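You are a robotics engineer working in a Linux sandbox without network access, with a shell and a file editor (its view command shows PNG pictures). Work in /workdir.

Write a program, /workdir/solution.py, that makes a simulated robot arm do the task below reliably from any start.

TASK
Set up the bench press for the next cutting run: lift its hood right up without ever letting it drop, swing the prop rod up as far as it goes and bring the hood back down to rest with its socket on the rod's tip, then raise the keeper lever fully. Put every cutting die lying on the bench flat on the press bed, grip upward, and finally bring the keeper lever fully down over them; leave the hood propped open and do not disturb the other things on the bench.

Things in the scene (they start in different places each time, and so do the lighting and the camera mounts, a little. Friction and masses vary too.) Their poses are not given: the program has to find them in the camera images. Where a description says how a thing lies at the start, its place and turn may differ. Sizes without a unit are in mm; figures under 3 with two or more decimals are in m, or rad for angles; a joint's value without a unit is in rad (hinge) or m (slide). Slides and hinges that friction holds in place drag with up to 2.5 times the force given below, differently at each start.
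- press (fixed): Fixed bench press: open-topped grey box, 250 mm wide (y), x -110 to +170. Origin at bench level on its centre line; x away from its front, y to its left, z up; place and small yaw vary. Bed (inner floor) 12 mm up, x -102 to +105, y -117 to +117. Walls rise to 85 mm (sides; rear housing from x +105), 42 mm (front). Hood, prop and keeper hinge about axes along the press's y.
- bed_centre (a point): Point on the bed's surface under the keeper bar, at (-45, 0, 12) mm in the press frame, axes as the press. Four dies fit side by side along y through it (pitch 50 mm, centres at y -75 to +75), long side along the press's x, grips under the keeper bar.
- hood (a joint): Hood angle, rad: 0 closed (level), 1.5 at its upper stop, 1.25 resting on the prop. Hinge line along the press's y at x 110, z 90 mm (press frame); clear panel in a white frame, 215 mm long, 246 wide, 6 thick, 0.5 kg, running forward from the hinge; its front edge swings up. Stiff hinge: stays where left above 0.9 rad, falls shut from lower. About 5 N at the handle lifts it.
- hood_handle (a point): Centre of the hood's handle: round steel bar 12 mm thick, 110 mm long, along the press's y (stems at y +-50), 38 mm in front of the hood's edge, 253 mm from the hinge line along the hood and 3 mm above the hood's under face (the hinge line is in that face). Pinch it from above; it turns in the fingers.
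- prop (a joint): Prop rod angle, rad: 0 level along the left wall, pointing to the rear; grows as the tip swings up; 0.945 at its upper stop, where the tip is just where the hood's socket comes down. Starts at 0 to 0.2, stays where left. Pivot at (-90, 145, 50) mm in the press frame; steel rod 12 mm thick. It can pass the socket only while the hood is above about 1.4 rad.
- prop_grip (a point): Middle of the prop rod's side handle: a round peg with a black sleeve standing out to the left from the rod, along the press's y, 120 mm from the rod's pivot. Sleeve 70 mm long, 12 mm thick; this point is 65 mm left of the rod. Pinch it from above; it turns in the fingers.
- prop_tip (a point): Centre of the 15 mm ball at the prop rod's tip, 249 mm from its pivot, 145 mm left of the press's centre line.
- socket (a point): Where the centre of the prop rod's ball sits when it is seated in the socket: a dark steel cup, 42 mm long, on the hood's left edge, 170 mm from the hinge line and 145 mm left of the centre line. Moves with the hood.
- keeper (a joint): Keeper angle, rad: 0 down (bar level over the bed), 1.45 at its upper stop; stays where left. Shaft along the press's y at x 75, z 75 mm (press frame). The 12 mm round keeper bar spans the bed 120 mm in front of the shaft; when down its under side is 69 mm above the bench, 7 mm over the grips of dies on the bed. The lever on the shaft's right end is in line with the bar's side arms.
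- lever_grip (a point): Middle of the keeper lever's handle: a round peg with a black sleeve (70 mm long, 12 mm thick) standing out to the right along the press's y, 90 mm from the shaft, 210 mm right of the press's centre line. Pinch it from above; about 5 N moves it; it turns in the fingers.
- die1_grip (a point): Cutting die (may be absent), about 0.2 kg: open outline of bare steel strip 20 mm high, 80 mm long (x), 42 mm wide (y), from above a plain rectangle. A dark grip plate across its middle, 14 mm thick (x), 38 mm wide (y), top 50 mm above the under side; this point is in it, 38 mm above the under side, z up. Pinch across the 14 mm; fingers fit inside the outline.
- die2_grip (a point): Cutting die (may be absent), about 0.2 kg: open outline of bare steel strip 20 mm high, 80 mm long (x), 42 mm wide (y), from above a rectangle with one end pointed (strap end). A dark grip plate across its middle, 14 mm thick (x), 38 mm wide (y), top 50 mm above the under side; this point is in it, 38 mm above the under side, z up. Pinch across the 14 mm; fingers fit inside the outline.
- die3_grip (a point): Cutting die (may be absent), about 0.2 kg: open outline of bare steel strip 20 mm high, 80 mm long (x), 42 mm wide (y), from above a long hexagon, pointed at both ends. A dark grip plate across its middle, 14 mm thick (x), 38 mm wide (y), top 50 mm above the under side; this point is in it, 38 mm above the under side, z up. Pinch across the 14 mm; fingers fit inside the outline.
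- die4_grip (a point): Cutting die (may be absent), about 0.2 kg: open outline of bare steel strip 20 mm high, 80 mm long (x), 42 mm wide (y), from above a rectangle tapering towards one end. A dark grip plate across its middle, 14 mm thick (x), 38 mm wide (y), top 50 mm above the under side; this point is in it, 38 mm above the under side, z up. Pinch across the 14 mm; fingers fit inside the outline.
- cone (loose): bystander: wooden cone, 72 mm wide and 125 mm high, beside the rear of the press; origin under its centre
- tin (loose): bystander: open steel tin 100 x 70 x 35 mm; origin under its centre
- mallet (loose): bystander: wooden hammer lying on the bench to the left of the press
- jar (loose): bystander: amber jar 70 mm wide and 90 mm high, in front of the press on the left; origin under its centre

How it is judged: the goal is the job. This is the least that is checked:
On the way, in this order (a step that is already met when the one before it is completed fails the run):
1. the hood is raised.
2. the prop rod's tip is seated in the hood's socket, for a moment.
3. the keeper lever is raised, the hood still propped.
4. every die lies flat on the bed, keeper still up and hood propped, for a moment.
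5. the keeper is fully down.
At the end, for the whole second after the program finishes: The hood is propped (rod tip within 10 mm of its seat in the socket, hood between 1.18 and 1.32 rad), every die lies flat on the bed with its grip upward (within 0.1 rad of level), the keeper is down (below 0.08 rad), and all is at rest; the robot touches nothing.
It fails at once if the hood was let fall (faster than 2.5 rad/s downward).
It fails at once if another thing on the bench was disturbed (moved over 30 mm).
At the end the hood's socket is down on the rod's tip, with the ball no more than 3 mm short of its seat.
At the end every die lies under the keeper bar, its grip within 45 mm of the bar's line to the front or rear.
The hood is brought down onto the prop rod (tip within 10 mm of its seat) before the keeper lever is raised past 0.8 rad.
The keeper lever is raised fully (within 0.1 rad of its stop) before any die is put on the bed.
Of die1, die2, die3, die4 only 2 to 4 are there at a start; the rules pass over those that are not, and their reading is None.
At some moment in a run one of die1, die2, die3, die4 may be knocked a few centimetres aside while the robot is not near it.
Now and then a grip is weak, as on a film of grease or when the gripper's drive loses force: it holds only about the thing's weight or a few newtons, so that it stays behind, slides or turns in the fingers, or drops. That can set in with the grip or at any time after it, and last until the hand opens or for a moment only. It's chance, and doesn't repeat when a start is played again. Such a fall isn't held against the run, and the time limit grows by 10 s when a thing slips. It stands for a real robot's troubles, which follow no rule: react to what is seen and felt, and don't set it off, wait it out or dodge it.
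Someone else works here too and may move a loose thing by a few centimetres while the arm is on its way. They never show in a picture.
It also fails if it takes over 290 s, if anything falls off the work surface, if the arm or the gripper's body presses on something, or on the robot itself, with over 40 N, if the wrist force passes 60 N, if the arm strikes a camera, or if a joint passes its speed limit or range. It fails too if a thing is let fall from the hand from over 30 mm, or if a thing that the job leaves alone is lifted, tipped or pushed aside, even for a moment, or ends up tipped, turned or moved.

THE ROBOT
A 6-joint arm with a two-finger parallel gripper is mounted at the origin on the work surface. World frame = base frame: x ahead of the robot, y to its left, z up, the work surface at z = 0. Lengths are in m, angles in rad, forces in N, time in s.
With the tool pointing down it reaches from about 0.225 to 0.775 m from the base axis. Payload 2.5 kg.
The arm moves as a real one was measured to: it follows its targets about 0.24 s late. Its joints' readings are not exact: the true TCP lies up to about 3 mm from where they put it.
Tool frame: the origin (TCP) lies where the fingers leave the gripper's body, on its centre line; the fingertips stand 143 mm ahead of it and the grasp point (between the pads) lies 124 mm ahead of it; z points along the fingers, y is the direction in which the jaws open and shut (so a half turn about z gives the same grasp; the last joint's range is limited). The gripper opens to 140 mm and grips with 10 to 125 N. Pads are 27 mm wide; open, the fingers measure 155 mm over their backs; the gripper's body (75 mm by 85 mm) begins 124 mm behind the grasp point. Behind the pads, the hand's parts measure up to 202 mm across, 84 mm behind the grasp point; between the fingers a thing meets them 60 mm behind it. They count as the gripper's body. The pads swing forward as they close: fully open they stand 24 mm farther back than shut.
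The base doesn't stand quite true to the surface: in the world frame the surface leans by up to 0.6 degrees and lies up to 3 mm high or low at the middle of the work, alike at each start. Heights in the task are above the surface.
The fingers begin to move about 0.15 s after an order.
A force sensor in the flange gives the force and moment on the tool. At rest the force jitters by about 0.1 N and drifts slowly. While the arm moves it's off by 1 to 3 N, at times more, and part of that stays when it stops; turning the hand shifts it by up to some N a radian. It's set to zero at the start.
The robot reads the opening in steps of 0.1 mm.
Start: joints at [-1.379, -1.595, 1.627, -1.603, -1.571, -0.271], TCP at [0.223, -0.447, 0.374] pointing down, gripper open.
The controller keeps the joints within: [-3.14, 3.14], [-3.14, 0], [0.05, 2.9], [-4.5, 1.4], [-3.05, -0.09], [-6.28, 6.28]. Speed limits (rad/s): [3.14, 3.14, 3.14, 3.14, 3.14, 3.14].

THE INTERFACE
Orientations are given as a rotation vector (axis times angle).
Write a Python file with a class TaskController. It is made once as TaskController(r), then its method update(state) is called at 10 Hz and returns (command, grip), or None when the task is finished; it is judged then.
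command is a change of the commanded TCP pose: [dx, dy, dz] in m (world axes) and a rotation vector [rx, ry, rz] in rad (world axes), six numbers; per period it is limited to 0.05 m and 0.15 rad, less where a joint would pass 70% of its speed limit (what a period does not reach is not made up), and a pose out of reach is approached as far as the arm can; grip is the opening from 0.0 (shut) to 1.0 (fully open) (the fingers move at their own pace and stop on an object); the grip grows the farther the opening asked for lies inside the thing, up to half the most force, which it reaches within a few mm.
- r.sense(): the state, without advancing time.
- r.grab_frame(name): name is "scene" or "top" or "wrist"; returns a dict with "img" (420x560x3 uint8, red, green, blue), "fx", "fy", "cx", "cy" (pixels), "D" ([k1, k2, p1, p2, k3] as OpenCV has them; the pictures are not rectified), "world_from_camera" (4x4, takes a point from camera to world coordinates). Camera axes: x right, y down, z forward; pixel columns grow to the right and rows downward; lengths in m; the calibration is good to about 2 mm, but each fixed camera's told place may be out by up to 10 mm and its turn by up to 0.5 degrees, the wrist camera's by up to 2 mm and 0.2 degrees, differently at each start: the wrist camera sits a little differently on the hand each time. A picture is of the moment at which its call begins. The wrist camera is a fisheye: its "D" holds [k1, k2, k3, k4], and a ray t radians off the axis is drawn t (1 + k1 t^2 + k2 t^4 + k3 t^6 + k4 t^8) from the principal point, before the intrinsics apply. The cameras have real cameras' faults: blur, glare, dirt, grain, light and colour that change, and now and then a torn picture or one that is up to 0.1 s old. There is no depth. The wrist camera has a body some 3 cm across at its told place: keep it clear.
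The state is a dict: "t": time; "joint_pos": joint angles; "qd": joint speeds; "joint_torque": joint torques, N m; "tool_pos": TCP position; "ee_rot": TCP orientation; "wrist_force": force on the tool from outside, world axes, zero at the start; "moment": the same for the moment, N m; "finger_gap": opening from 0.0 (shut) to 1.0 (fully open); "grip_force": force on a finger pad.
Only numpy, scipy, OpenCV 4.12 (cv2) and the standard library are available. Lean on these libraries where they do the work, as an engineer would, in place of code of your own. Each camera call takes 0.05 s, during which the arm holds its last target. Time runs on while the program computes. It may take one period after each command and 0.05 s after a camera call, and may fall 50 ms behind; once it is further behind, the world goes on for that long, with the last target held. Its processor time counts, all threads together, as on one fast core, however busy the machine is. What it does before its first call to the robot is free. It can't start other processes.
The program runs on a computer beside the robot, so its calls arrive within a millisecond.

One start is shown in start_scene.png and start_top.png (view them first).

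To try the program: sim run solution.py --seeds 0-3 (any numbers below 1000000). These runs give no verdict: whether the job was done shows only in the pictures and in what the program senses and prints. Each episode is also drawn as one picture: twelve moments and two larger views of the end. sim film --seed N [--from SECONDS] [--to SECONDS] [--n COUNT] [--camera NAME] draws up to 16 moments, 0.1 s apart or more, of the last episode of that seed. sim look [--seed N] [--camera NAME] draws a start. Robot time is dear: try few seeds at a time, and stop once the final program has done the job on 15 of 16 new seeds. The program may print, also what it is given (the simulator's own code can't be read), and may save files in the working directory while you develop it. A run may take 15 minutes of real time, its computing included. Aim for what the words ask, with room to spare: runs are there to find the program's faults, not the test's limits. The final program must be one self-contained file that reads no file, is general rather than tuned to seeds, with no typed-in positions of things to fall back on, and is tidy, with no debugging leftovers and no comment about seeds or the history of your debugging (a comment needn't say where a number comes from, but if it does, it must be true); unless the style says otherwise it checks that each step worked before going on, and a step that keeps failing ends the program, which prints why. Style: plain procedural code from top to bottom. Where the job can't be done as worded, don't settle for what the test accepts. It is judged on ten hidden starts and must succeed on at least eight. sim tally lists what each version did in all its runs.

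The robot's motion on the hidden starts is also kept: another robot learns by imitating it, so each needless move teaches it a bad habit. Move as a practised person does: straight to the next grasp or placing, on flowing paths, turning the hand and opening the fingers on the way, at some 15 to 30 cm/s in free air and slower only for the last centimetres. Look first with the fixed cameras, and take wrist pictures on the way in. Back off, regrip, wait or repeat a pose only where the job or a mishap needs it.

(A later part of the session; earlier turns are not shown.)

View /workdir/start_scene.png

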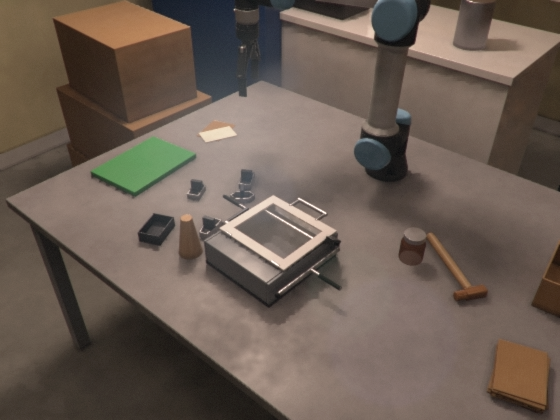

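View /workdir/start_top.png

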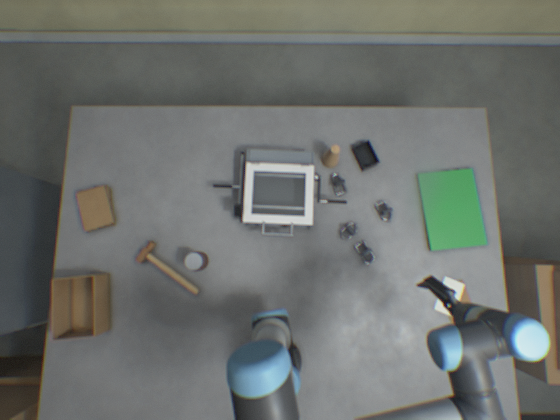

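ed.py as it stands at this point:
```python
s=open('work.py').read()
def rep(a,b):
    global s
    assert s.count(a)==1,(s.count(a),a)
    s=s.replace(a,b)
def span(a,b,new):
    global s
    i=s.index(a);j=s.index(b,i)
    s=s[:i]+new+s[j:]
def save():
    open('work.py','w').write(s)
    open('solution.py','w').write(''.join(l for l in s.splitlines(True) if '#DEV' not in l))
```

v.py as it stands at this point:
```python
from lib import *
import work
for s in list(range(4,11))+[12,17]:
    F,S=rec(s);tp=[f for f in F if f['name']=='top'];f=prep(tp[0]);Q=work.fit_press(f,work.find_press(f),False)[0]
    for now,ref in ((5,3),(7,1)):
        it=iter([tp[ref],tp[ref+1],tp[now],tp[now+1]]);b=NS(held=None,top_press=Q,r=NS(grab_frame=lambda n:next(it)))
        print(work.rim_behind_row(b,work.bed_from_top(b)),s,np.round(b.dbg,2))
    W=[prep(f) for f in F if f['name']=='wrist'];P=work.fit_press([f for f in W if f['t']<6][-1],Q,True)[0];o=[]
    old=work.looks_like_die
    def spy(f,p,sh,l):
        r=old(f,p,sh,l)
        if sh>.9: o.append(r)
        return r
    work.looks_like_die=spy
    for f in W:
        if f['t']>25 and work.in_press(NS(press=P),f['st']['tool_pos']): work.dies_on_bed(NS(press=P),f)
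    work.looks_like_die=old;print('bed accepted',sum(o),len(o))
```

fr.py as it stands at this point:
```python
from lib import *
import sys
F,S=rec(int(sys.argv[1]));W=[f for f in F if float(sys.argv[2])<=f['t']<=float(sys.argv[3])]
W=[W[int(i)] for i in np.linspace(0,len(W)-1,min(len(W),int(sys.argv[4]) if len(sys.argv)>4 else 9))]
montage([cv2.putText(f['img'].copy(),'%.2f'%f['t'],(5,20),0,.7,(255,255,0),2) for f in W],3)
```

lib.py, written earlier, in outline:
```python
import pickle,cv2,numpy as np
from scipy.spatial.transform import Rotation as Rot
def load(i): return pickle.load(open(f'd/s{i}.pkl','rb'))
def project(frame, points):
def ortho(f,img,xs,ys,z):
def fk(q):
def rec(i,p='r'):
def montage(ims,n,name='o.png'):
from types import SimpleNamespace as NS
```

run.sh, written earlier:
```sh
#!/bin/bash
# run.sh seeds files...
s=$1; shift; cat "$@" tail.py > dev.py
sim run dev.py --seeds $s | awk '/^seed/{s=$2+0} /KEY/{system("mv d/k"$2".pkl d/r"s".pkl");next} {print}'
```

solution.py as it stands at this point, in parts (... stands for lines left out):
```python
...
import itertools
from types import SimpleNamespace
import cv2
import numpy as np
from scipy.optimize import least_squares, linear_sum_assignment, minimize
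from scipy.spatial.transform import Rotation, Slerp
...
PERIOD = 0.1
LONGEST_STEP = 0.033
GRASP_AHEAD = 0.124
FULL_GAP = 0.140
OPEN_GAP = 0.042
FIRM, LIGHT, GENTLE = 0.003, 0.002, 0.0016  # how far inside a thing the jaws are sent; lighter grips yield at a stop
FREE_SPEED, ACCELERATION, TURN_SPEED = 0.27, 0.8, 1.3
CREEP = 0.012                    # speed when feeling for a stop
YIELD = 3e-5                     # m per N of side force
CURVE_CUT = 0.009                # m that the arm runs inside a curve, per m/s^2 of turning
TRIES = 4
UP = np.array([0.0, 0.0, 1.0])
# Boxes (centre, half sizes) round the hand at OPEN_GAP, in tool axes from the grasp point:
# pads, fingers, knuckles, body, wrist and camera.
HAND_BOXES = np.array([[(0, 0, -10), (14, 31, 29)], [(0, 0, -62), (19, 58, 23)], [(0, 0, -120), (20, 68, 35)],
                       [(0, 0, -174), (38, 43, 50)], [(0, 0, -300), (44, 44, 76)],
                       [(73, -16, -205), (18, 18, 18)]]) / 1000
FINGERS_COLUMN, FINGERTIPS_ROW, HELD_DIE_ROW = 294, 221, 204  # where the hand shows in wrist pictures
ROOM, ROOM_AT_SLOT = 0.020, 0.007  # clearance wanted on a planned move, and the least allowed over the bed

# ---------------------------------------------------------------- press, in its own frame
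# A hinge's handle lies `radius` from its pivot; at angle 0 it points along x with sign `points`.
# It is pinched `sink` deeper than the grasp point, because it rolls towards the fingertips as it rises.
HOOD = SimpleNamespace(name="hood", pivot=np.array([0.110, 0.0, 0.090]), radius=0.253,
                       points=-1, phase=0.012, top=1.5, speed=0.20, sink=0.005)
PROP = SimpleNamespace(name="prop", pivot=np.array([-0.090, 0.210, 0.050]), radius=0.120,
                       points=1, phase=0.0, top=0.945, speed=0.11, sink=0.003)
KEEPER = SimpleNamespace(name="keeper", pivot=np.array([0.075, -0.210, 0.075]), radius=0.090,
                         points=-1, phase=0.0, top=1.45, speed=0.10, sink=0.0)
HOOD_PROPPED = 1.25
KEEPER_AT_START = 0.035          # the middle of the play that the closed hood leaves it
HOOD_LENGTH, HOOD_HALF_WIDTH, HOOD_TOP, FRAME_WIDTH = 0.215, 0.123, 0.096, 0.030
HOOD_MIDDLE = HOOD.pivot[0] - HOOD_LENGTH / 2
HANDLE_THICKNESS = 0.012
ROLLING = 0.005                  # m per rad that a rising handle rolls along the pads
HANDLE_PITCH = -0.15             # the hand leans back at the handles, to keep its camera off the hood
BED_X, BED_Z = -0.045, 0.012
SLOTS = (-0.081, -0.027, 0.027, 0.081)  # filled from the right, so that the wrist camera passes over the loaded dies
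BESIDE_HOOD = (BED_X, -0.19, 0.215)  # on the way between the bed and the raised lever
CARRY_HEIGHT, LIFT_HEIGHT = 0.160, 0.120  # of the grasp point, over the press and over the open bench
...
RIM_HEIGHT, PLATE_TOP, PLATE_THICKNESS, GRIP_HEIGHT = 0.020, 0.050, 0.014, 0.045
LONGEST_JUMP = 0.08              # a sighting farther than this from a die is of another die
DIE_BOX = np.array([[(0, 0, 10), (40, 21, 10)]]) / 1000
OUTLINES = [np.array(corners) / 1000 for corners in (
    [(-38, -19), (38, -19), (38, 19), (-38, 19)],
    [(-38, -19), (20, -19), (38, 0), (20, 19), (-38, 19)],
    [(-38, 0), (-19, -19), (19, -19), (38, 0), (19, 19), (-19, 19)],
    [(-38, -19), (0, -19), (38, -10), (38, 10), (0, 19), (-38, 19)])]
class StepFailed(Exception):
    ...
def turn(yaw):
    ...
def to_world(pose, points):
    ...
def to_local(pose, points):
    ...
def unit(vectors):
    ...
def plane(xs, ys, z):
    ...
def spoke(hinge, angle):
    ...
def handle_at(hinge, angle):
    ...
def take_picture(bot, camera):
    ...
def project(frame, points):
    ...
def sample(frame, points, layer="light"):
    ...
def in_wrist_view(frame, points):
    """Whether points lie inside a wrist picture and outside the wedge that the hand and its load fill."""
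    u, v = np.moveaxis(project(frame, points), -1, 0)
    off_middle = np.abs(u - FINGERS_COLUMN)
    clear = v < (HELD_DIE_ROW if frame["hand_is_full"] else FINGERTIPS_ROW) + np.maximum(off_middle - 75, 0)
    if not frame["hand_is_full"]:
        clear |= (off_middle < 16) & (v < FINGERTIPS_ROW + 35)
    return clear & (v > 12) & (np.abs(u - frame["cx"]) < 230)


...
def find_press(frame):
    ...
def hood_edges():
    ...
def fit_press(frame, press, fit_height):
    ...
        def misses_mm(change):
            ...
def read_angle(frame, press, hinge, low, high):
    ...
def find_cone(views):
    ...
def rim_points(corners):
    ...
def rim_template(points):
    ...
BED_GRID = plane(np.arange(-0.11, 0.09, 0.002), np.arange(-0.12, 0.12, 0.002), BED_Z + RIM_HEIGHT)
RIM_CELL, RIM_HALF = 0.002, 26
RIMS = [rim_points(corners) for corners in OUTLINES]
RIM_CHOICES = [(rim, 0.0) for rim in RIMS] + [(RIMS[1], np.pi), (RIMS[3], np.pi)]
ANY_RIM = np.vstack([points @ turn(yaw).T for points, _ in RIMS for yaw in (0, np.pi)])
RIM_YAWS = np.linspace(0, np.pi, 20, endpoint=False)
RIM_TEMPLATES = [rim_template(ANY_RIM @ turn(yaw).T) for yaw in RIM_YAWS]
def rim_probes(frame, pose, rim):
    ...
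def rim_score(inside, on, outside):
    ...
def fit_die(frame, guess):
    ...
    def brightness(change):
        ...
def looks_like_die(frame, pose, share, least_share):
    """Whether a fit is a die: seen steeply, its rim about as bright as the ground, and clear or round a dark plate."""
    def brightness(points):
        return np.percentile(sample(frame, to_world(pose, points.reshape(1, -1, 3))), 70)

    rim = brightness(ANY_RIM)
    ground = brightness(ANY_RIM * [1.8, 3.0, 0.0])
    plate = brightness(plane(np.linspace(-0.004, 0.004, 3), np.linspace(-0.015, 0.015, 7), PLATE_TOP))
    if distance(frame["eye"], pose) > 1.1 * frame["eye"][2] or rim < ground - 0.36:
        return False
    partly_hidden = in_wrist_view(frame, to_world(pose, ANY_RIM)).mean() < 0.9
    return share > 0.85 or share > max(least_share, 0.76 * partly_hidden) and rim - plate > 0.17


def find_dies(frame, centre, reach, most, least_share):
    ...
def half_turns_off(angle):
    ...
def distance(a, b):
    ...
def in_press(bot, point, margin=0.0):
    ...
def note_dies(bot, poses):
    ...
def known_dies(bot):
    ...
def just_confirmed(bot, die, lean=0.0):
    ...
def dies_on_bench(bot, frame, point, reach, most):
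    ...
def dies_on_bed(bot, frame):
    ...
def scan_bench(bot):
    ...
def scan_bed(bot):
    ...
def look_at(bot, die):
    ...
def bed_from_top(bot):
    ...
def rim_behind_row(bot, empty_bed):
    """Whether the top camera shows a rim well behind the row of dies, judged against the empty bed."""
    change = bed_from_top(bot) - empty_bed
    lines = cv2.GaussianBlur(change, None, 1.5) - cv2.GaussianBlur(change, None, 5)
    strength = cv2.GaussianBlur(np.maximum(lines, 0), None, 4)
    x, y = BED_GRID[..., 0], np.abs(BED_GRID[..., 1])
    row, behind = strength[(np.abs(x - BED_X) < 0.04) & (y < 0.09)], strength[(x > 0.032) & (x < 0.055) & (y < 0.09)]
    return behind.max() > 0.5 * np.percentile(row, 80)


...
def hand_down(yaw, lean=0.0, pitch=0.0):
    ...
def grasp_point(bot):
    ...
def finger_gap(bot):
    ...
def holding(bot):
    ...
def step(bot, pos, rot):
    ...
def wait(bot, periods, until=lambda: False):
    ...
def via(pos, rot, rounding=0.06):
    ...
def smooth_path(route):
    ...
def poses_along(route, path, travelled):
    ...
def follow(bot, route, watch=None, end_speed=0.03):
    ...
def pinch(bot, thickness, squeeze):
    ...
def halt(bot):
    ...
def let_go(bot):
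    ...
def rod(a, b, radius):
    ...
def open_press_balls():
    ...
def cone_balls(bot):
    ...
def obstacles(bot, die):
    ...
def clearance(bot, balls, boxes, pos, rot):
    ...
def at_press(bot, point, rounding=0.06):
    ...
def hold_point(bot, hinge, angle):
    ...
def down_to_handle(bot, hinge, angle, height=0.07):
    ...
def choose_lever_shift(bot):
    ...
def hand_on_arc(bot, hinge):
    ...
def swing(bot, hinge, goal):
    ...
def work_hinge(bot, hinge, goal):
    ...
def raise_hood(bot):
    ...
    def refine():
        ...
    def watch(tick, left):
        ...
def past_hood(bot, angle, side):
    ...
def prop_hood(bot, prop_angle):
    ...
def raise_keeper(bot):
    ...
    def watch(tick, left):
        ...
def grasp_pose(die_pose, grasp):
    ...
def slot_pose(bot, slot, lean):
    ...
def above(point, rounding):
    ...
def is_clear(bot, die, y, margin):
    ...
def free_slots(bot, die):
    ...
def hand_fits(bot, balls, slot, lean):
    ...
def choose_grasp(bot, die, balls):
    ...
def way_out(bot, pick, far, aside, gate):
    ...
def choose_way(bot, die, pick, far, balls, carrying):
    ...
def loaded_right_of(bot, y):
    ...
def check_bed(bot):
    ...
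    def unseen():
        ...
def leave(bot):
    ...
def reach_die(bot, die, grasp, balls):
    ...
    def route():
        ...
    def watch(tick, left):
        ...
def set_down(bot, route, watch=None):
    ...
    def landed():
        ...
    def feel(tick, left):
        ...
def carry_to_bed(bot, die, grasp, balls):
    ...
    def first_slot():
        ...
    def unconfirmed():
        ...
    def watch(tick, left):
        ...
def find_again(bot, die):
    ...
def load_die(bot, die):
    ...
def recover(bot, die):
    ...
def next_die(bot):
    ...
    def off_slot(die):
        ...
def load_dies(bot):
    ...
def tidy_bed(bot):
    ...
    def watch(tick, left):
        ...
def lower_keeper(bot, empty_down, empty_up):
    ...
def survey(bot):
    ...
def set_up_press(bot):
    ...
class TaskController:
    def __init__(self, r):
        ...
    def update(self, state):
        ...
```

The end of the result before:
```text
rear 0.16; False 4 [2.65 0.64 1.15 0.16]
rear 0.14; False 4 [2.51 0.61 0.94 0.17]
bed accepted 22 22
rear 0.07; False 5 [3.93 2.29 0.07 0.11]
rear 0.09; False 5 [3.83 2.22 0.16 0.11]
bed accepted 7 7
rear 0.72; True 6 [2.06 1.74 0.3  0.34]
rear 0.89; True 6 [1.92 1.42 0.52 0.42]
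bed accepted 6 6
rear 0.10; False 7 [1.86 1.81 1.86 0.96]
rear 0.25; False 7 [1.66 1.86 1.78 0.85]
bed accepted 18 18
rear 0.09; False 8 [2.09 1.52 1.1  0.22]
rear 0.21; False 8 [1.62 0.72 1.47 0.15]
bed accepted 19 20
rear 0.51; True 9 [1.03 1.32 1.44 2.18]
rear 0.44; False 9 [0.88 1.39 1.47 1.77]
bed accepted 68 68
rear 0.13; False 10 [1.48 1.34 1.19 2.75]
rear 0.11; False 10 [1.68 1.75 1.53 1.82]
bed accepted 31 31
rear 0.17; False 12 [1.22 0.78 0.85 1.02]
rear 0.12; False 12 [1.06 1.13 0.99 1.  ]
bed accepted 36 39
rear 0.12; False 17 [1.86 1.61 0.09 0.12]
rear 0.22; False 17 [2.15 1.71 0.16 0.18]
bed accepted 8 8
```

```bash
cd /workdir; python3 - <<'E'
from ed import *
rep(" or rim < ground - 0.36:",":")
rep('''    return share > 0.85 or share > max(least_share, 0.76 * partly_hidden) and rim - plate > 0.17''','''    shades_fit = rim > max(ground - 0.36, plate + 0.17)
    return share > 0.85 + 0.08 * partly_hidden or shades_fit and share > max(least_share, 0.76 * partly_hidden)''')
rep("seen steeply, its rim about as bright as the ground, and clear or round a dark plate.","seen steeply, with a whole rim, or with most of a bright rim round a dark plate.")
rep('''    print("rear %.2f"%(behind.max()/np.percentile(row, 80)),end="; ")''','''    grain = np.median(behind)
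    print("rear %.2f"%(behind.max()/(0.35*np.percentile(row, 80)+2.6*grain)),end="; ")''')
rep(".max()/np.percentile(row,80) for",".max()/(0.35*np.percentile(row, 80)+2.6*grain) for")
rep("> 0.5 * np.percentile(row, 80)","> 0.35 * np.percentile(row, 80) + 2.6 * grain")
save()
E
python3 v.py
cat > inj.py <<'E'

# development only: let go of things on purpose, to exercise the recoveries
_TC0=TaskController
class TaskController(_TC0):
    ev=None;on=False
    def update(s,st):
        b=s.bot
        if s.on: st=dict(st,grip_force=0.,finger_gap=b.gap/FULL_GAP) if st['grip_force']<1 else st
        o=super().update(st)
        if o is None: return o
        if s.ev is None: s.ev=list(EV)
        p=to_local(b.press,grasp_point(b))*1e3
        if b.gap>.02: s.on=False
        elif not s.on and s.ev and st['grip_force']>5 and s.ev[0](p,b): s.ev.pop(0);s.on=True;print('\nINJECT %.1f'%st['t'],p.round())
        return (o[0],.018/FULL_GAP) if s.on else o
_nb=lambda b:len(loaded_right_of(b,.2))
EV=[lambda p,b:abs(p[1])<20 and p[2]>300, lambda p,b:p[1]>180 and p[2]>80, lambda p,b:p[1]<-180 and p[2]>82 and not b.held,
    lambda p,b:b.held and p[2]>125, lambda p,b:b.held and _nb(b)==1 and p[1]>-45,
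    lambda p,b:p[1]<-180 and p[2]<125 and not b.held]
E
./run.sh 11 work.py;  ./run.sh 13-14 work.py inj.py
```

```text
rear 0.28; False 4 [4.69 1.14 2.04 0.28]
rear 0.27; False 4 [4.88 1.18 1.82 0.33]
bed accepted 22 22
rear 0.16; False 5 [8.69 5.07 0.15 0.23]
rear 0.19; False 5 [8.03 4.66 0.33 0.23]
bed accepted 7 7
rear 0.55; False 6 [1.58 1.33 0.23 0.26]
rear 0.66; False 6 [1.42 1.05 0.38 0.31]
bed accepted 6 6
rear 0.21; False 7 [3.95 3.84 3.96 2.04]
rear 0.52; False 7 [3.49 3.9  3.72 1.79]
bed accepted 18 18
rear 0.20; False 8 [4.7  3.41 2.47 0.49]
rear 0.35; False 8 [2.76 1.22 2.5  0.26]
bed accepted 20 20
rear 0.54; False 9 [1.08 1.39 1.51 2.29]
rear 0.43; False 9 [0.87 1.37 1.45 1.75]
bed accepted 67 68
rear 0.26; False 10 [2.95 2.68 2.37 5.5 ]
rear 0.23; False 10 [3.37 3.52 3.08 3.67]
bed accepted 31 31
rear 0.32; False 12 [2.27 1.45 1.58 1.89]
rear 0.26; False 12 [2.19 2.34 2.05 2.06]
bed accepted 39 39
rear 0.25; False 17 [3.9  3.39 0.19 0.24]
rear 0.47; False 17 [4.53 3.6  0.35 0.38]
bed accepted 8 8
seed 11: ran (59.85 s)
  peaks (forces smoothed over 0.04 s; joint_speed as a share of its limit): {'wrist_N': 31.43, 'joint_speed': 0.34}; upsets: ['die3 knocked at 24.8 s']
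  printed:
    hood 7.3 1.508 True; prop 12.6 0.963 True; hood 16.9 1.254 True; keeper 22.4 1.456 True; dies [([-6.0, -499.0], 9), ([24.0, -341.0], 10), ([-204.0, -419.0], 7), ([31.0, -205.0], 8)] [ 0.5592  0.0262 -0.0032 -0.117 ] 0.0 0.0027
    put 28.6 -0.027 0.9 0.8 0.02 3 1.01; put 35.1 -0.081 0.2 0.0 0.02 3 1.08; replan 37.0 37.0 3 True [-0.1525 -0.3084  0.1392]; put 42.7 0.027 -1.6 0.0 0.02 3 1.01; put 51.1 0.081 -0.4 0.0 0.02 3 1.00; rear 0.16; keeper 57.3 -0.026 True; rear 0.26; end [([-45.0, 81.0], 3), ([-46.0, -81.0], 13), ([-47.0, 26.0], 7), ([-50.0, -29.0], 12)]
    The press is set up with 4 dies.
seed 11 drawn, picture: /workdir/pics/film_50_11.png
1 run
seed 13: ran (61.6 s)
  peaks (forces smoothed over 0.04 s; joint_speed as a share of its limit): {'wrist_N': 30.14, 'joint_speed': 0.34}; upsets: ['die2 was moved 32 mm at 27.9 s', 'die2 knocked at 53.9 s']
  printed:
    
    INJECT 6.2 [-21.   1. 304.]
    hood 8.0 1.522 True; 
    INJECT 11.8 [ 24. 210.  89.]
    prop 11.9 0.545 False; The prop did not reach its stop; taking hold again.
    prop 14.6 0.961 True; hood 19.0 1.254 True; 
    INJECT 22.6 [ -11. -210.   84.]
    keeper 22.8 0.268 False; The keeper did not reach its stop; taking hold again.
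    keeper 26.1 1.464 True; dies [([-111.0, -630.0], 5), ([14.0, -526.0], 8), ([-67.0, -389.0], 11)] [ 0.5298  0.1534  0.0002 -0.0648] 0.0 0.0024
    
    INJECT 30.4 [ -61. -322.  129.]
    30.6 True [-0.0578 -0.271   0.1427]
    A die got out of the fingers; looking for it.
    put 35.8 -0.081 0.2 0.21 0.02 3 1.09; replan 38.1 38.1 3 True [-0.0079 -0.439   0.1307]; 
    INJECT 42.8 [-45. -38. 133.]
    SLID 43.05 0.0 19.806735813617706
    43.0 True [-0.0447 -0.0284  0.1026]
    A die got out of the fingers; looking for it.
    put 52.1 0.035 -1.5 0.0 0.02 3 1.02; rear 0.45; 
    INJECT 56.5 [   1. -210.  125.]
    keeper 56.7 0.354 False; The keeper did not reach its stop; taking hold again.
    keeper 59.0 0.028 True; rear 0.43; end [([-45.0, 35.0], 3), ([-46.0, -81.0], 13), ([-36.0, -21.0], 7)]
    The press is set up with 3 dies.
seed 14: ran (32.45 s)
  peaks (forces smoothed over 0.04 s; joint_speed as a share of its limit): {'wrist_N': 34.74, 'joint_speed': 0.32}
  printed:
    
    INJECT 6.0 [-23.   1. 304.]
    hood 7.8 1.522 True; 
    INJECT 11.3 [ 23. 210.  87.]
    prop 11.5 0.514 False; The prop did not reach its stop; taking hold again.
    prop 14.4 0.976 True; hood 18.8 1.254 True; 
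    INJECT 22.3 [ -13. -210.   84.]
    keeper 22.5 0.264 False; The keeper did not reach its stop; taking hold again.
    keeper 25.9 1.465 True; dies [([-124.0, -581.0], 5), ([-135.0, -428.0], 11), ([-230.0, -573.0], 5), ([9.0, -323.0], 7)] [ 0.5747  0.1188 -0.0001  0.0768] 0.0 0.0012
    
    INJECT 29.6 [ -17. -264.  134.]
    29.9 True [-0.036  -0.2173  0.1492]
    A die got out of the fingers; looking for it.
    Stopped: there is no room for the hand at a die or on the bed.
seed 13 drawn, picture: /workdir/pics/film_52_13.png
seed 14 drawn, picture: /workdir/pics/film_52_14.png
2 run
```

```bash
cd /workdir; python3 fr.py 14 29.5 33 6; cat > cov.py <<'E'
from lib import *
import work,sys
b=NS(press=np.array([.56,.1,0,0]),cone=np.array(eval(sys.argv[1]))/1e3,dies=[],held=None)
for x in range(150,-70,-20):
    row=[]
    for y in (-150,-170,-190,-210,-230,-260,-290):
        c=''
        for yaw in np.radians([-90,-67,-45,-22,0,22,45,67]):
            d=NS(pose=np.r_[work.to_world(b.press,[x/1e3,y/1e3,0]),yaw])
            o=work.to_local(b.press,work.to_world(d.pose,work.RIMS[2][0]))
            if o[:,1].max()>-.127 or np.linalg.norm(o[:,:2]-b.cone[:2],axis=1).min()<.038: c+=' ';continue
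            try: g=work.choose_grasp(b,d,work.obstacles(b,d));c+='.' if g.lean==0 and g.room>.008 else 'o' if g.room>.008 else '!'
            except work.StepFailed: c+='X'
        row.append(c)
    print('%4d'%x,'|'.join(row))
E
python3 cov.py 114,-294,0;python3 cov.py 220,-230,0
```

View /workdir/o.png

```text
 150     o   |XXXXoooo|!!...o.o|o.oo..!!|X..o.XX |        |        
 130     X   |XXXXX!!X|!!XXX!oo|oooXXXXX| X!!XX  |        |        
 110     X   |XXXXXX!X|!XXXXXX!|XoXXXX!X|   XXX  |        |        
  90     X   |XXXXXX!X|!oXXXXXX|!!XXXXXX|   XXX!X|        |        
  70     X   |XX!XXXXX|!ooXXXXX|oo!XXXXX|!oXXXXXo|        |        
  50     X   |XXoXXXXX|!oo!XXXX|oooXXXX!|oo!XXXXo|!X! XXoo|!!     !
  30     X   |XXo!XXXX|!oooXXXX|ooooXX!o|ooooXXoo|ooo!XXoo|ooooXXoo
  10     X   |XX!oXXXX|!ooo!XX!|ooooo!oo|oooooooo|oooooooo|o..oo!oo
 -10     X   |XXooXXXX|!ooooo!!|.ooooooo|..oooooo|...ooooo|.....oo.
 -30     !   |XX!o.o!X|!oo....o|...o.o..|........|........|........
 -50     !   |XX!o.o!X|!oo...oo|........|........|........|........
 150     o   |XXXX.oo!|!!XX!.oo|.!X XX..|..!   !.|...!!XX!|....oo!o
 130     X   |XXXXX!!X|!!XXXXoo|.oX!!Xoo|.o!ooX!o|.ooooo..|.ooo....
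 110     X   |XXXXXX!X|!XXX!Xoo|oo!oo!oo|oooooooo|oooooooo|oooooo.o
  90     X   |XXXXX!!X|!o!X!o!o|oooooo!o|oooooooo|oooooooo|oooooooo
  70     X   |XX!XXXXX|!oo!!o!o|oooooooo|oooooooo|oooooooo|oooooooo
  50     X   |XXoXXXXX|!ooo!!o!|oooooooo|oooooooo|oooooooo|oooooooo
  30     X   |XXo!XXXX|!ooo!XXX|oooooooo|oooooooo|oooooooo|oooooooo
  10     X   |XX!oXXXX|!ooo!XX!|ooooo!oo|oooooooo|oooooooo|o...oooo
 -10     X   |XXooXXXX|!ooooo!!|.ooooooo|..oooooo|...ooooo|.....oo.
 -30     !   |XX!o.o!X|!oo....o|...o.o..|........|........|........
 -50     !   |XX!o.o!X|!oo...oo|........|........|........|........
```

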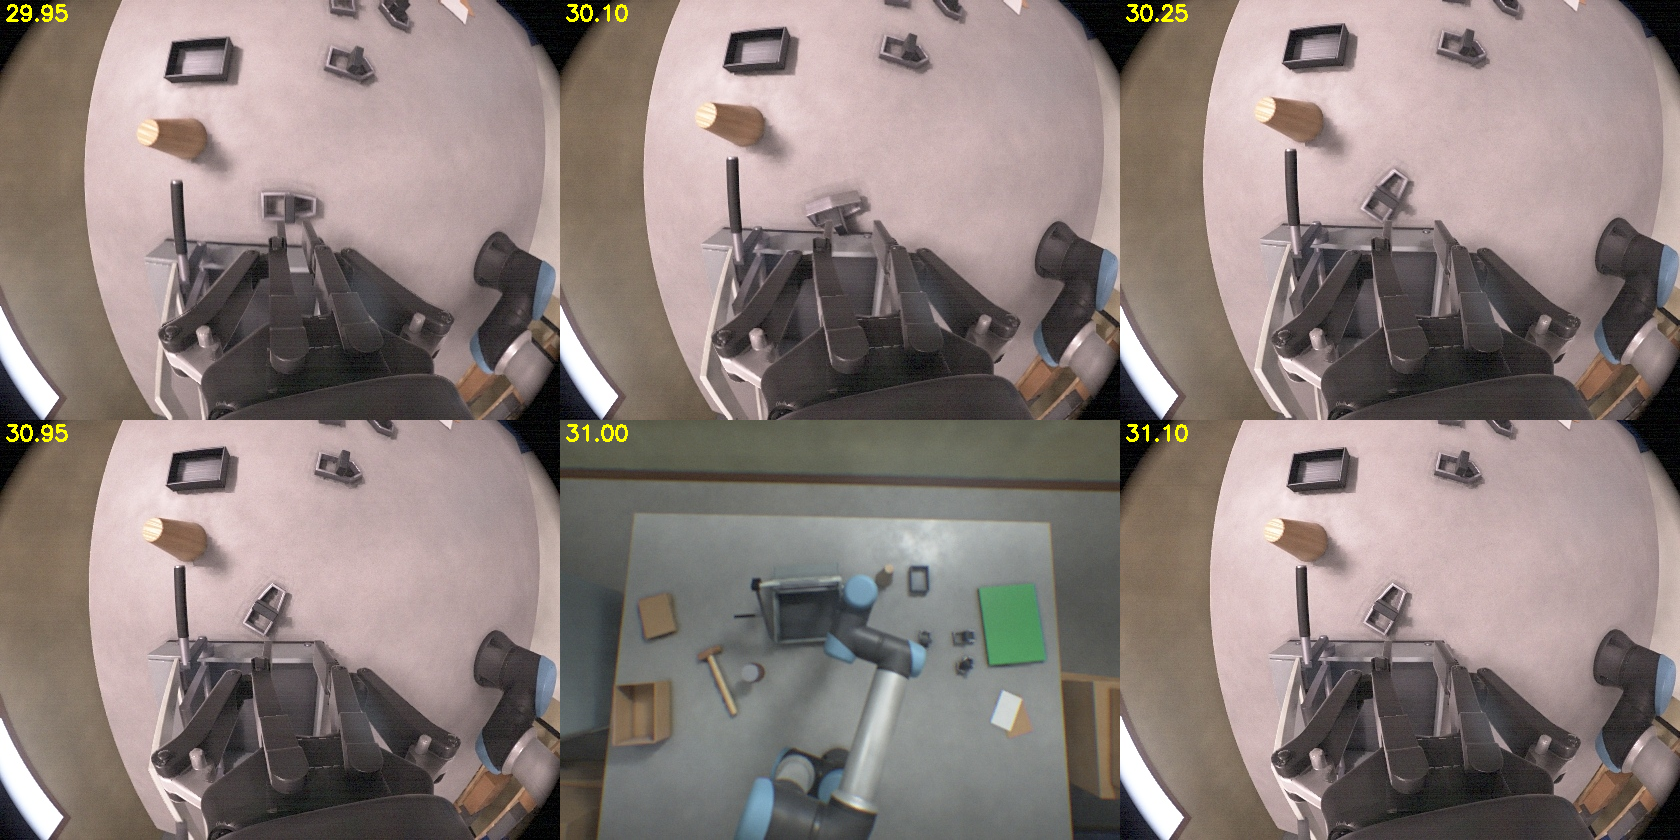

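```bash
cd /workdir; python3 - <<'E'
from ed import *
span("# pads, fingers","FINGERS_COLUMN",'''# pads, their backs, fingers, knuckles, body, wrist and camera.
HAND_BOXES = np.array([[(0, 0, -5), (14, 30, 24)], [(0, 0, -39), (14, 38, 11)], [(0, 0, -72), (19, 57, 22)],
                       [(0, 0, -125), (20, 68, 31)], [(0, 0, -174), (38, 43, 50)], [(0, 0, -300), (44, 44, 76)],
                       [(73, -16, -205), (18, 18, 18)]]) / 1000
''')
save()
E
python3 cov.py 220,-230,0; time ./run.sh 20-31 work.py | grep -v drawn
```

```text
 150     o   |!!!X.ooo|.!XXo..o|.!X XX..|..!   !.|....!!X.|....oo.o
 130     X   |!XXXX!o!|o!XX!Xoo|.o!!!Xoo|.ooooXoo|.ooooo..|.ooo....
 110     X   |XXXXXX!!|!XXX!Xoo|oo!oo!oo|oooooooo|oooooooo|oooooo.o
  90     X   |XXXXX!!!|!o!X!o!o|oooooo!o|oooooooo|oooooooo|oooooooo
  70     X   |XX!XXXXX|!oo!!o!o|oooooooo|oooooooo|oooooooo|oooooooo
  50     X   |X!oXXXXX|oooo!!oo|oooooooo|oooooooo|oooooooo|oooooooo
  30     X   |!!o!XXXX|oooo!XX!|oooooooo|oooooooo|oooooooo|oooooooo
  10     X   |!!ooXX!X|.ooo!X!!|ooooo!oo|oooooooo|oooooooo|o...oooo
 -10     X   |!!ooX!!!|.oooooo.|.ooooooo|..oooooo|...ooooo|.....oo.
 -30     .   |!!oo...!|.oo.....|...o.o..|........|........|........
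 -50     .   |!!oo.oo!|.oo...oo|........|........|........|........
seed 20: ran (44.1 s)
  peaks (forces smoothed over 0.04 s; joint_speed as a share of its limit): {'wrist_N': 36.45, 'joint_speed': 0.57}; upsets: ['die1 was moved 26 mm at 18.6 s']
  printed:
    hood 7.0 1.508 True; prop 12.4 0.982 True; hood 16.8 1.254 True; keeper 22.2 1.452 True; dies [([-76.0, -392.0], 10), ([-239.0, -354.0], 10), ([156.0, -353.0], 1)] [ 0.5705  0.0082 -0.0007  0.0039] 0.0 0.0019
    put 28.6 -0.081 -0.3 0.0 0.02 3 1.02; put 35.7 -0.027 1.0 0.0 0.02 3 0.98; rear 0.40; keeper 41.5 -0.033 True; rear 0.42; end [([-45.0, -82.0], 8), ([-45.0, -27.0], 3), ([156.0, -353.0], 1)]
    The press is set up with 2 dies.
seed 21: ran (51.3 s)
  peaks (forces smoothed over 0.04 s; joint_speed as a share of its limit): {'wrist_N': 29.66, 'joint_speed': 0.35}; upsets: ['die1 knocked at 43.1 s']
  printed:
    hood 8.0 1.508 True; prop 13.4 0.990 True; hood 17.7 1.255 True; keeper 23.1 1.454 True; dies [([132.0, -512.0], 10), ([-24.0, -457.0], 9), ([128.0, -403.0], 6), ([-165.0, -513.0], 5)] [ 0.5357  0.2121  0.     -0.1006] 0.0 0.0013
    put 29.6 -0.081 1.2 0.0 0.02 3 1.07; 33.8 True [-0.024  -0.4479  0.0885]
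    A die got out of the fingers; looking for it.
    put 39.4 -0.027 -0.1 0.0 0.02 3 1.03; 46.45 The loaded dies are not as they were left; looking over the bed.
    put 49.6 0.027 0.9 0.0 0.02 1 1.01; Stopped: there is no room for the hand at a die or on the bed.
seed 22: ran (58.05 s)
  peaks (forces smoothed over 0.04 s; joint_speed as a share of its limit): {'wrist_N': 32.0, 'joint_speed': 0.32}
  printed:
    hood 7.3 1.508 True; prop 12.7 0.985 True; hood 17.0 1.254 True; keeper 22.4 1.453 True; dies [([-190.0, -372.0], 11), ([-23.0, -391.0], 11), ([-68.0, -308.0], 10), ([35.0, -224.0], 8)] [ 0.574   0.0646 -0.0007  0.0344] 0.0 0.0014
    put 28.7 -0.027 1.1 0.63 0.02 3 1.04; put 34.7 -0.081 -0.1 0.0 0.02 3 1.05; put 41.6 0.027 0.0 0.0 0.02 3 1.06; put 49.4 0.081 -1.4 0.0 0.02 3 1.03; rear 0.15; keeper 55.5 -0.029 True; rear 0.51; end [([-45.0, 81.0], 3), ([-45.0, 24.0], 6), ([-45.0, -80.0], 13), ([-45.0, -26.0], 11)]
    The press is set up with 4 dies.
seed 23: ran (52.2 s)
  peaks (forces smoothed over 0.04 s; joint_speed as a share of its limit): {'wrist_N': 30.66, 'joint_speed': 0.37}; upsets: ['die1 was moved 27 mm at 25.7 s', 'die3 knocked at 35.1 s']
  printed:
    hood 8.2 1.510 True; prop 13.8 1.006 True; hood 18.1 1.255 True; keeper 23.7 1.470 True; dies [([3.0, -606.0], 6), ([-77.0, -490.0], 9)] [ 0.5128  0.2386  0.001  -0.1025] 0.0 0.0012
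    put 30.9 -0.081 -0.4 0.0 0.02 3 0.99; replan 33.2 33.2 3 True [-0.0215 -0.4416  0.136 ]; 36.0 True [ 0.0233 -0.5802  0.0884]
    A die got out of the fingers; looking for it.
    40.65 The loaded dies are not as they were left; looking over the bed.
    put 44.1 -0.027 -0.1 0.0 0.02 1 1.04; rear 0.37; keeper 49.6 -0.009 True; rear 0.42; end [([-59.0, -90.0], 12), ([-45.0, -27.0], 3)]
    The press is set up with 2 dies.
seed 24: ran (54.65 s)
  peaks (forces smoothed over 0.04 s; joint_speed as a share of its limit): {'wrist_N': 29.65, 'joint_speed': 0.48}; upsets: ['die2 was moved 35 mm at 0.6 s', 'die3 knocked at 36.2 s']
  printed:
    hood 7.0 1.508 True; prop 12.3 0.975 True; hood 16.6 1.254 True; keeper 22.2 1.468 True; dies [([-14.0, -330.0], 10), ([-253.0, -367.0], 10), ([-97.0, -241.0], 9)] [ 0.5864 -0.0069 -0.0009 -0.0076] 0.0 -0.0005
    put 28.1 -0.081 -0.3 0.0 0.02 2 1.01; put 34.5 -0.027 0.2 0.0 0.02 3 1.05; 38.9 True [-0.2475 -0.359   0.0886]
    A die got out of the fingers; looking for it.
    43.15 The loaded dies are not as they were left; looking over the bed.
    put 46.4 0.027 1.0 0.0 0.02 1 0.98; rear 0.14; keeper 52.1 -0.008 True; rear 0.23; end [([-35.0, -52.0], 13), ([-43.0, -91.0], 17), ([-45.0, 27.0], 3)]
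    The press is set up with 3 dies.
seed 25: ran (49.4 s)
  peaks (forces smoothed over 0.04 s; joint_speed as a share of its limit): {'wrist_N': 28.39, 'joint_speed': 0.32}
  printed:
    hood 7.4 1.510 True; prop 13.1 1.008 True; hood 17.4 1.254 True; keeper 22.9 1.468 True; dies [([-5.0, -504.0], 8), ([-52.0, -256.0], 8)] [ 0.5738  0.0492 -0.0002 -0.0409] 0.0 -0.0012
    put 28.6 -0.081 -0.0 0.0 0.02 2 1.05; 33.0 True [-0.0061 -0.4978  0.0885]
    A die got out of the fingers; looking for it.
    35.6 True [-0.005  -0.4947  0.0885]
    A die got out of the fingers; looking for it.
    put 41.4 -0.027 -0.2 0.0 0.02 3 1.03; rear 0.53; keeper 46.9 0.002 True; rear 0.57; end [([-43.0, -82.0], 6), ([-45.0, -27.0], 3)]
    The press is set up with 2 dies.
seed 26: ran (43.75 s)
  peaks (forces smoothed over 0.04 s; joint_speed as a share of its limit): {'wrist_N': 30.14, 'joint_speed': 0.52}
  printed:
    hood 7.2 1.508 True; prop 12.4 0.983 True; hood 16.8 1.254 True; keeper 22.3 1.465 True; dies [([-192.0, -373.0], 10), ([-125.0, -226.0], 5)] [0.5792 0.0331 0.0005 0.0445] 0.0 0.0014
    put 28.5 -0.081 -0.3 0.0 0.02 2 1.01; put 35.5 -0.027 -1.5 0.0 0.02 3 1.03; rear 0.38; keeper 41.2 -0.015 True; rear 0.26; end [([-45.0, -27.0], 3), ([-45.0, -85.0], 7)]
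    The press is set up with 2 dies.
seed 27: ran (53.15 s)
  peaks (forces smoothed over 0.04 s; joint_speed as a share of its limit): {'wrist_N': 33.26, 'joint_speed': 0.39}; upsets: ['die2 was moved 32 mm at 24.2 s']
  printed:
    hood 7.7 1.508 True; prop 12.8 0.988 True; hood 17.1 1.254 True; keeper 22.7 1.464 True; dies [([-22.0, -512.0], 10), ([41.0, -445.0], 11), ([-95.0, -447.0], 11)] [ 0.556   0.141  -0.0019 -0.0483] 0.0 0.0021
    put 29.4 -0.081 0.8 0.0 0.02 3 1.01; put 36.7 -0.027 -0.9 0.0 0.02 3 1.09; put 44.8 0.027 -0.3 0.0 0.02 3 1.01; rear 0.17; keeper 50.6 -0.017 True; rear 0.30; end [([-45.0, 27.0], 3), ([-46.0, -79.0], 11), ([-46.0, -27.0], 7)]
    The press is set up with 3 dies.
seed 28: stopped at 45.96 s: the arm or the gripper's body pressed on something with over 40 N (gripper body on hood_c0) (45.96 s)
  peaks (forces smoothed over 0.04 s; joint_speed as a share of its limit): {'wrist_N': 57.46, 'joint_speed': 0.33}; upsets: ['die4 knocked at 32.0 s']
  printed:
    hood 7.5 1.508 True; prop 13.2 1.007 True; hood 17.5 1.254 True; keeper 23.1 1.471 True; dies [([122.0, -374.0], 10), ([-87.0, -354.0], 10)] [ 0.5688  0.1001 -0.0023 -0.1234] 0.0 -0.0007
    put 29.3 -0.081 -0.4 0.0 0.02 3 1.00; 33.6 True [ 0.115  -0.3705  0.0888]
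    A die got out of the fingers; looking for it.
    37.85 The loaded dies are not as they were left; looking over the bed.
    43.5 [-0.0449 -0.0816  0.012 ]
    A loaded die was not seen in its slot; looking for it.
seed 29: ran (62.25 s)
  peaks (forces smoothed over 0.04 s; joint_speed as a share of its limit): {'wrist_N': 35.85, 'joint_speed': 0.5}; upsets: ['die2 knocked at 24.3 s']
  printed:
    hood 7.5 1.508 True; prop 13.1 0.984 True; hood 17.4 1.255 True; keeper 22.9 1.462 True; dies [([-68.0, -528.0], 9), ([-114.0, -365.0], 10), ([-188.0, -437.0], 10), ([-77.0, -260.0], 8), ([54.0, -141.0], 1), ([160.0, -367.0], 1)] [ 0.5662  0.1099  0.0009 -0.0612] 0.0 0.0012
    put 29.8 -0.081 -0.1 0.0 0.02 2 1.03; put 36.5 -0.027 -0.9 0.0 0.02 3 1.09; replan 38.5 38.45 3 True [-0.138  -0.2925  0.1438]; put 44.8 0.027 -1.6 0.0 0.02 3 1.00; put 53.5 0.081 -1.0 0.0 0.02 3 1.06; rear 0.17; keeper 59.7 -0.024 True; rear 0.19; end [([-45.0, 81.0], 3), ([-44.0, -27.0], 13), ([-45.0, 27.0], 8), ([-45.0, -81.0], 18), ([54.0, -141.0], 1), ([160.0, -367.0], 1), ([71.0, -81.0], 1)]
    The press is set up with 4 dies.
seed 30: ran (45.9 s)
  peaks (forces smoothed over 0.04 s; joint_speed as a share of its limit): {'wrist_N': 27.97, 'joint_speed': 0.34}
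  printed:
    hood 7.9 1.510 True; prop 13.2 0.980 True; hood 17.5 1.254 True; keeper 23.1 1.470 True; dies [([-48.0, -433.0], 12), ([36.0, -543.0], 7)] [ 0.5316  0.1781 -0.0009  0.0123] 0.0 0.0007
    put 29.9 -0.081 -0.1 0.0 0.02 3 1.07; put 37.9 -0.027 0.2 0.0 0.02 3 1.10; rear 0.34; keeper 43.4 -0.002 True; rear 0.37; end [([-44.0, -82.0], 7), ([-45.0, -27.0], 3)]
    The press is set up with 2 dies.
seed 31: ran (47.45 s, 0.05 s of it while the program computed)
  peaks (forces smoothed over 0.04 s; joint_speed as a share of its limit): {'wrist_N': 31.21, 'joint_speed': 0.32}; upsets: ['die1 was moved 18 mm at 24.7 s', 'die3 knocked at 38.8 s']
  printed:
    hood 7.5 1.509 True; prop 12.8 0.967 True; hood 17.1 1.255 True; keeper 22.5 1.454 True; dies [([-181.0, -553.0], 6), ([-50.0, -447.0], 11), ([-229.0, -434.0], 10)] [ 0.5653  0.1218 -0.0026 -0.0082] 0.0 0.0034
    put 29.4 -0.081 -0.2 0.0 0.02 3 1.03; put 37.0 -0.027 -2.1 0.0 0.02 3 1.10; replan 39.2 39.25 3 True [-0.1385 -0.373   0.14  ]; put 45.8 0.027 -1.6 0.0 0.02 3 1.01; Stopped: there is no room for the hand at a die or on the bed.
12 run

real	5m11.763s
user	0m0.087s
sys	0m0.050s
```

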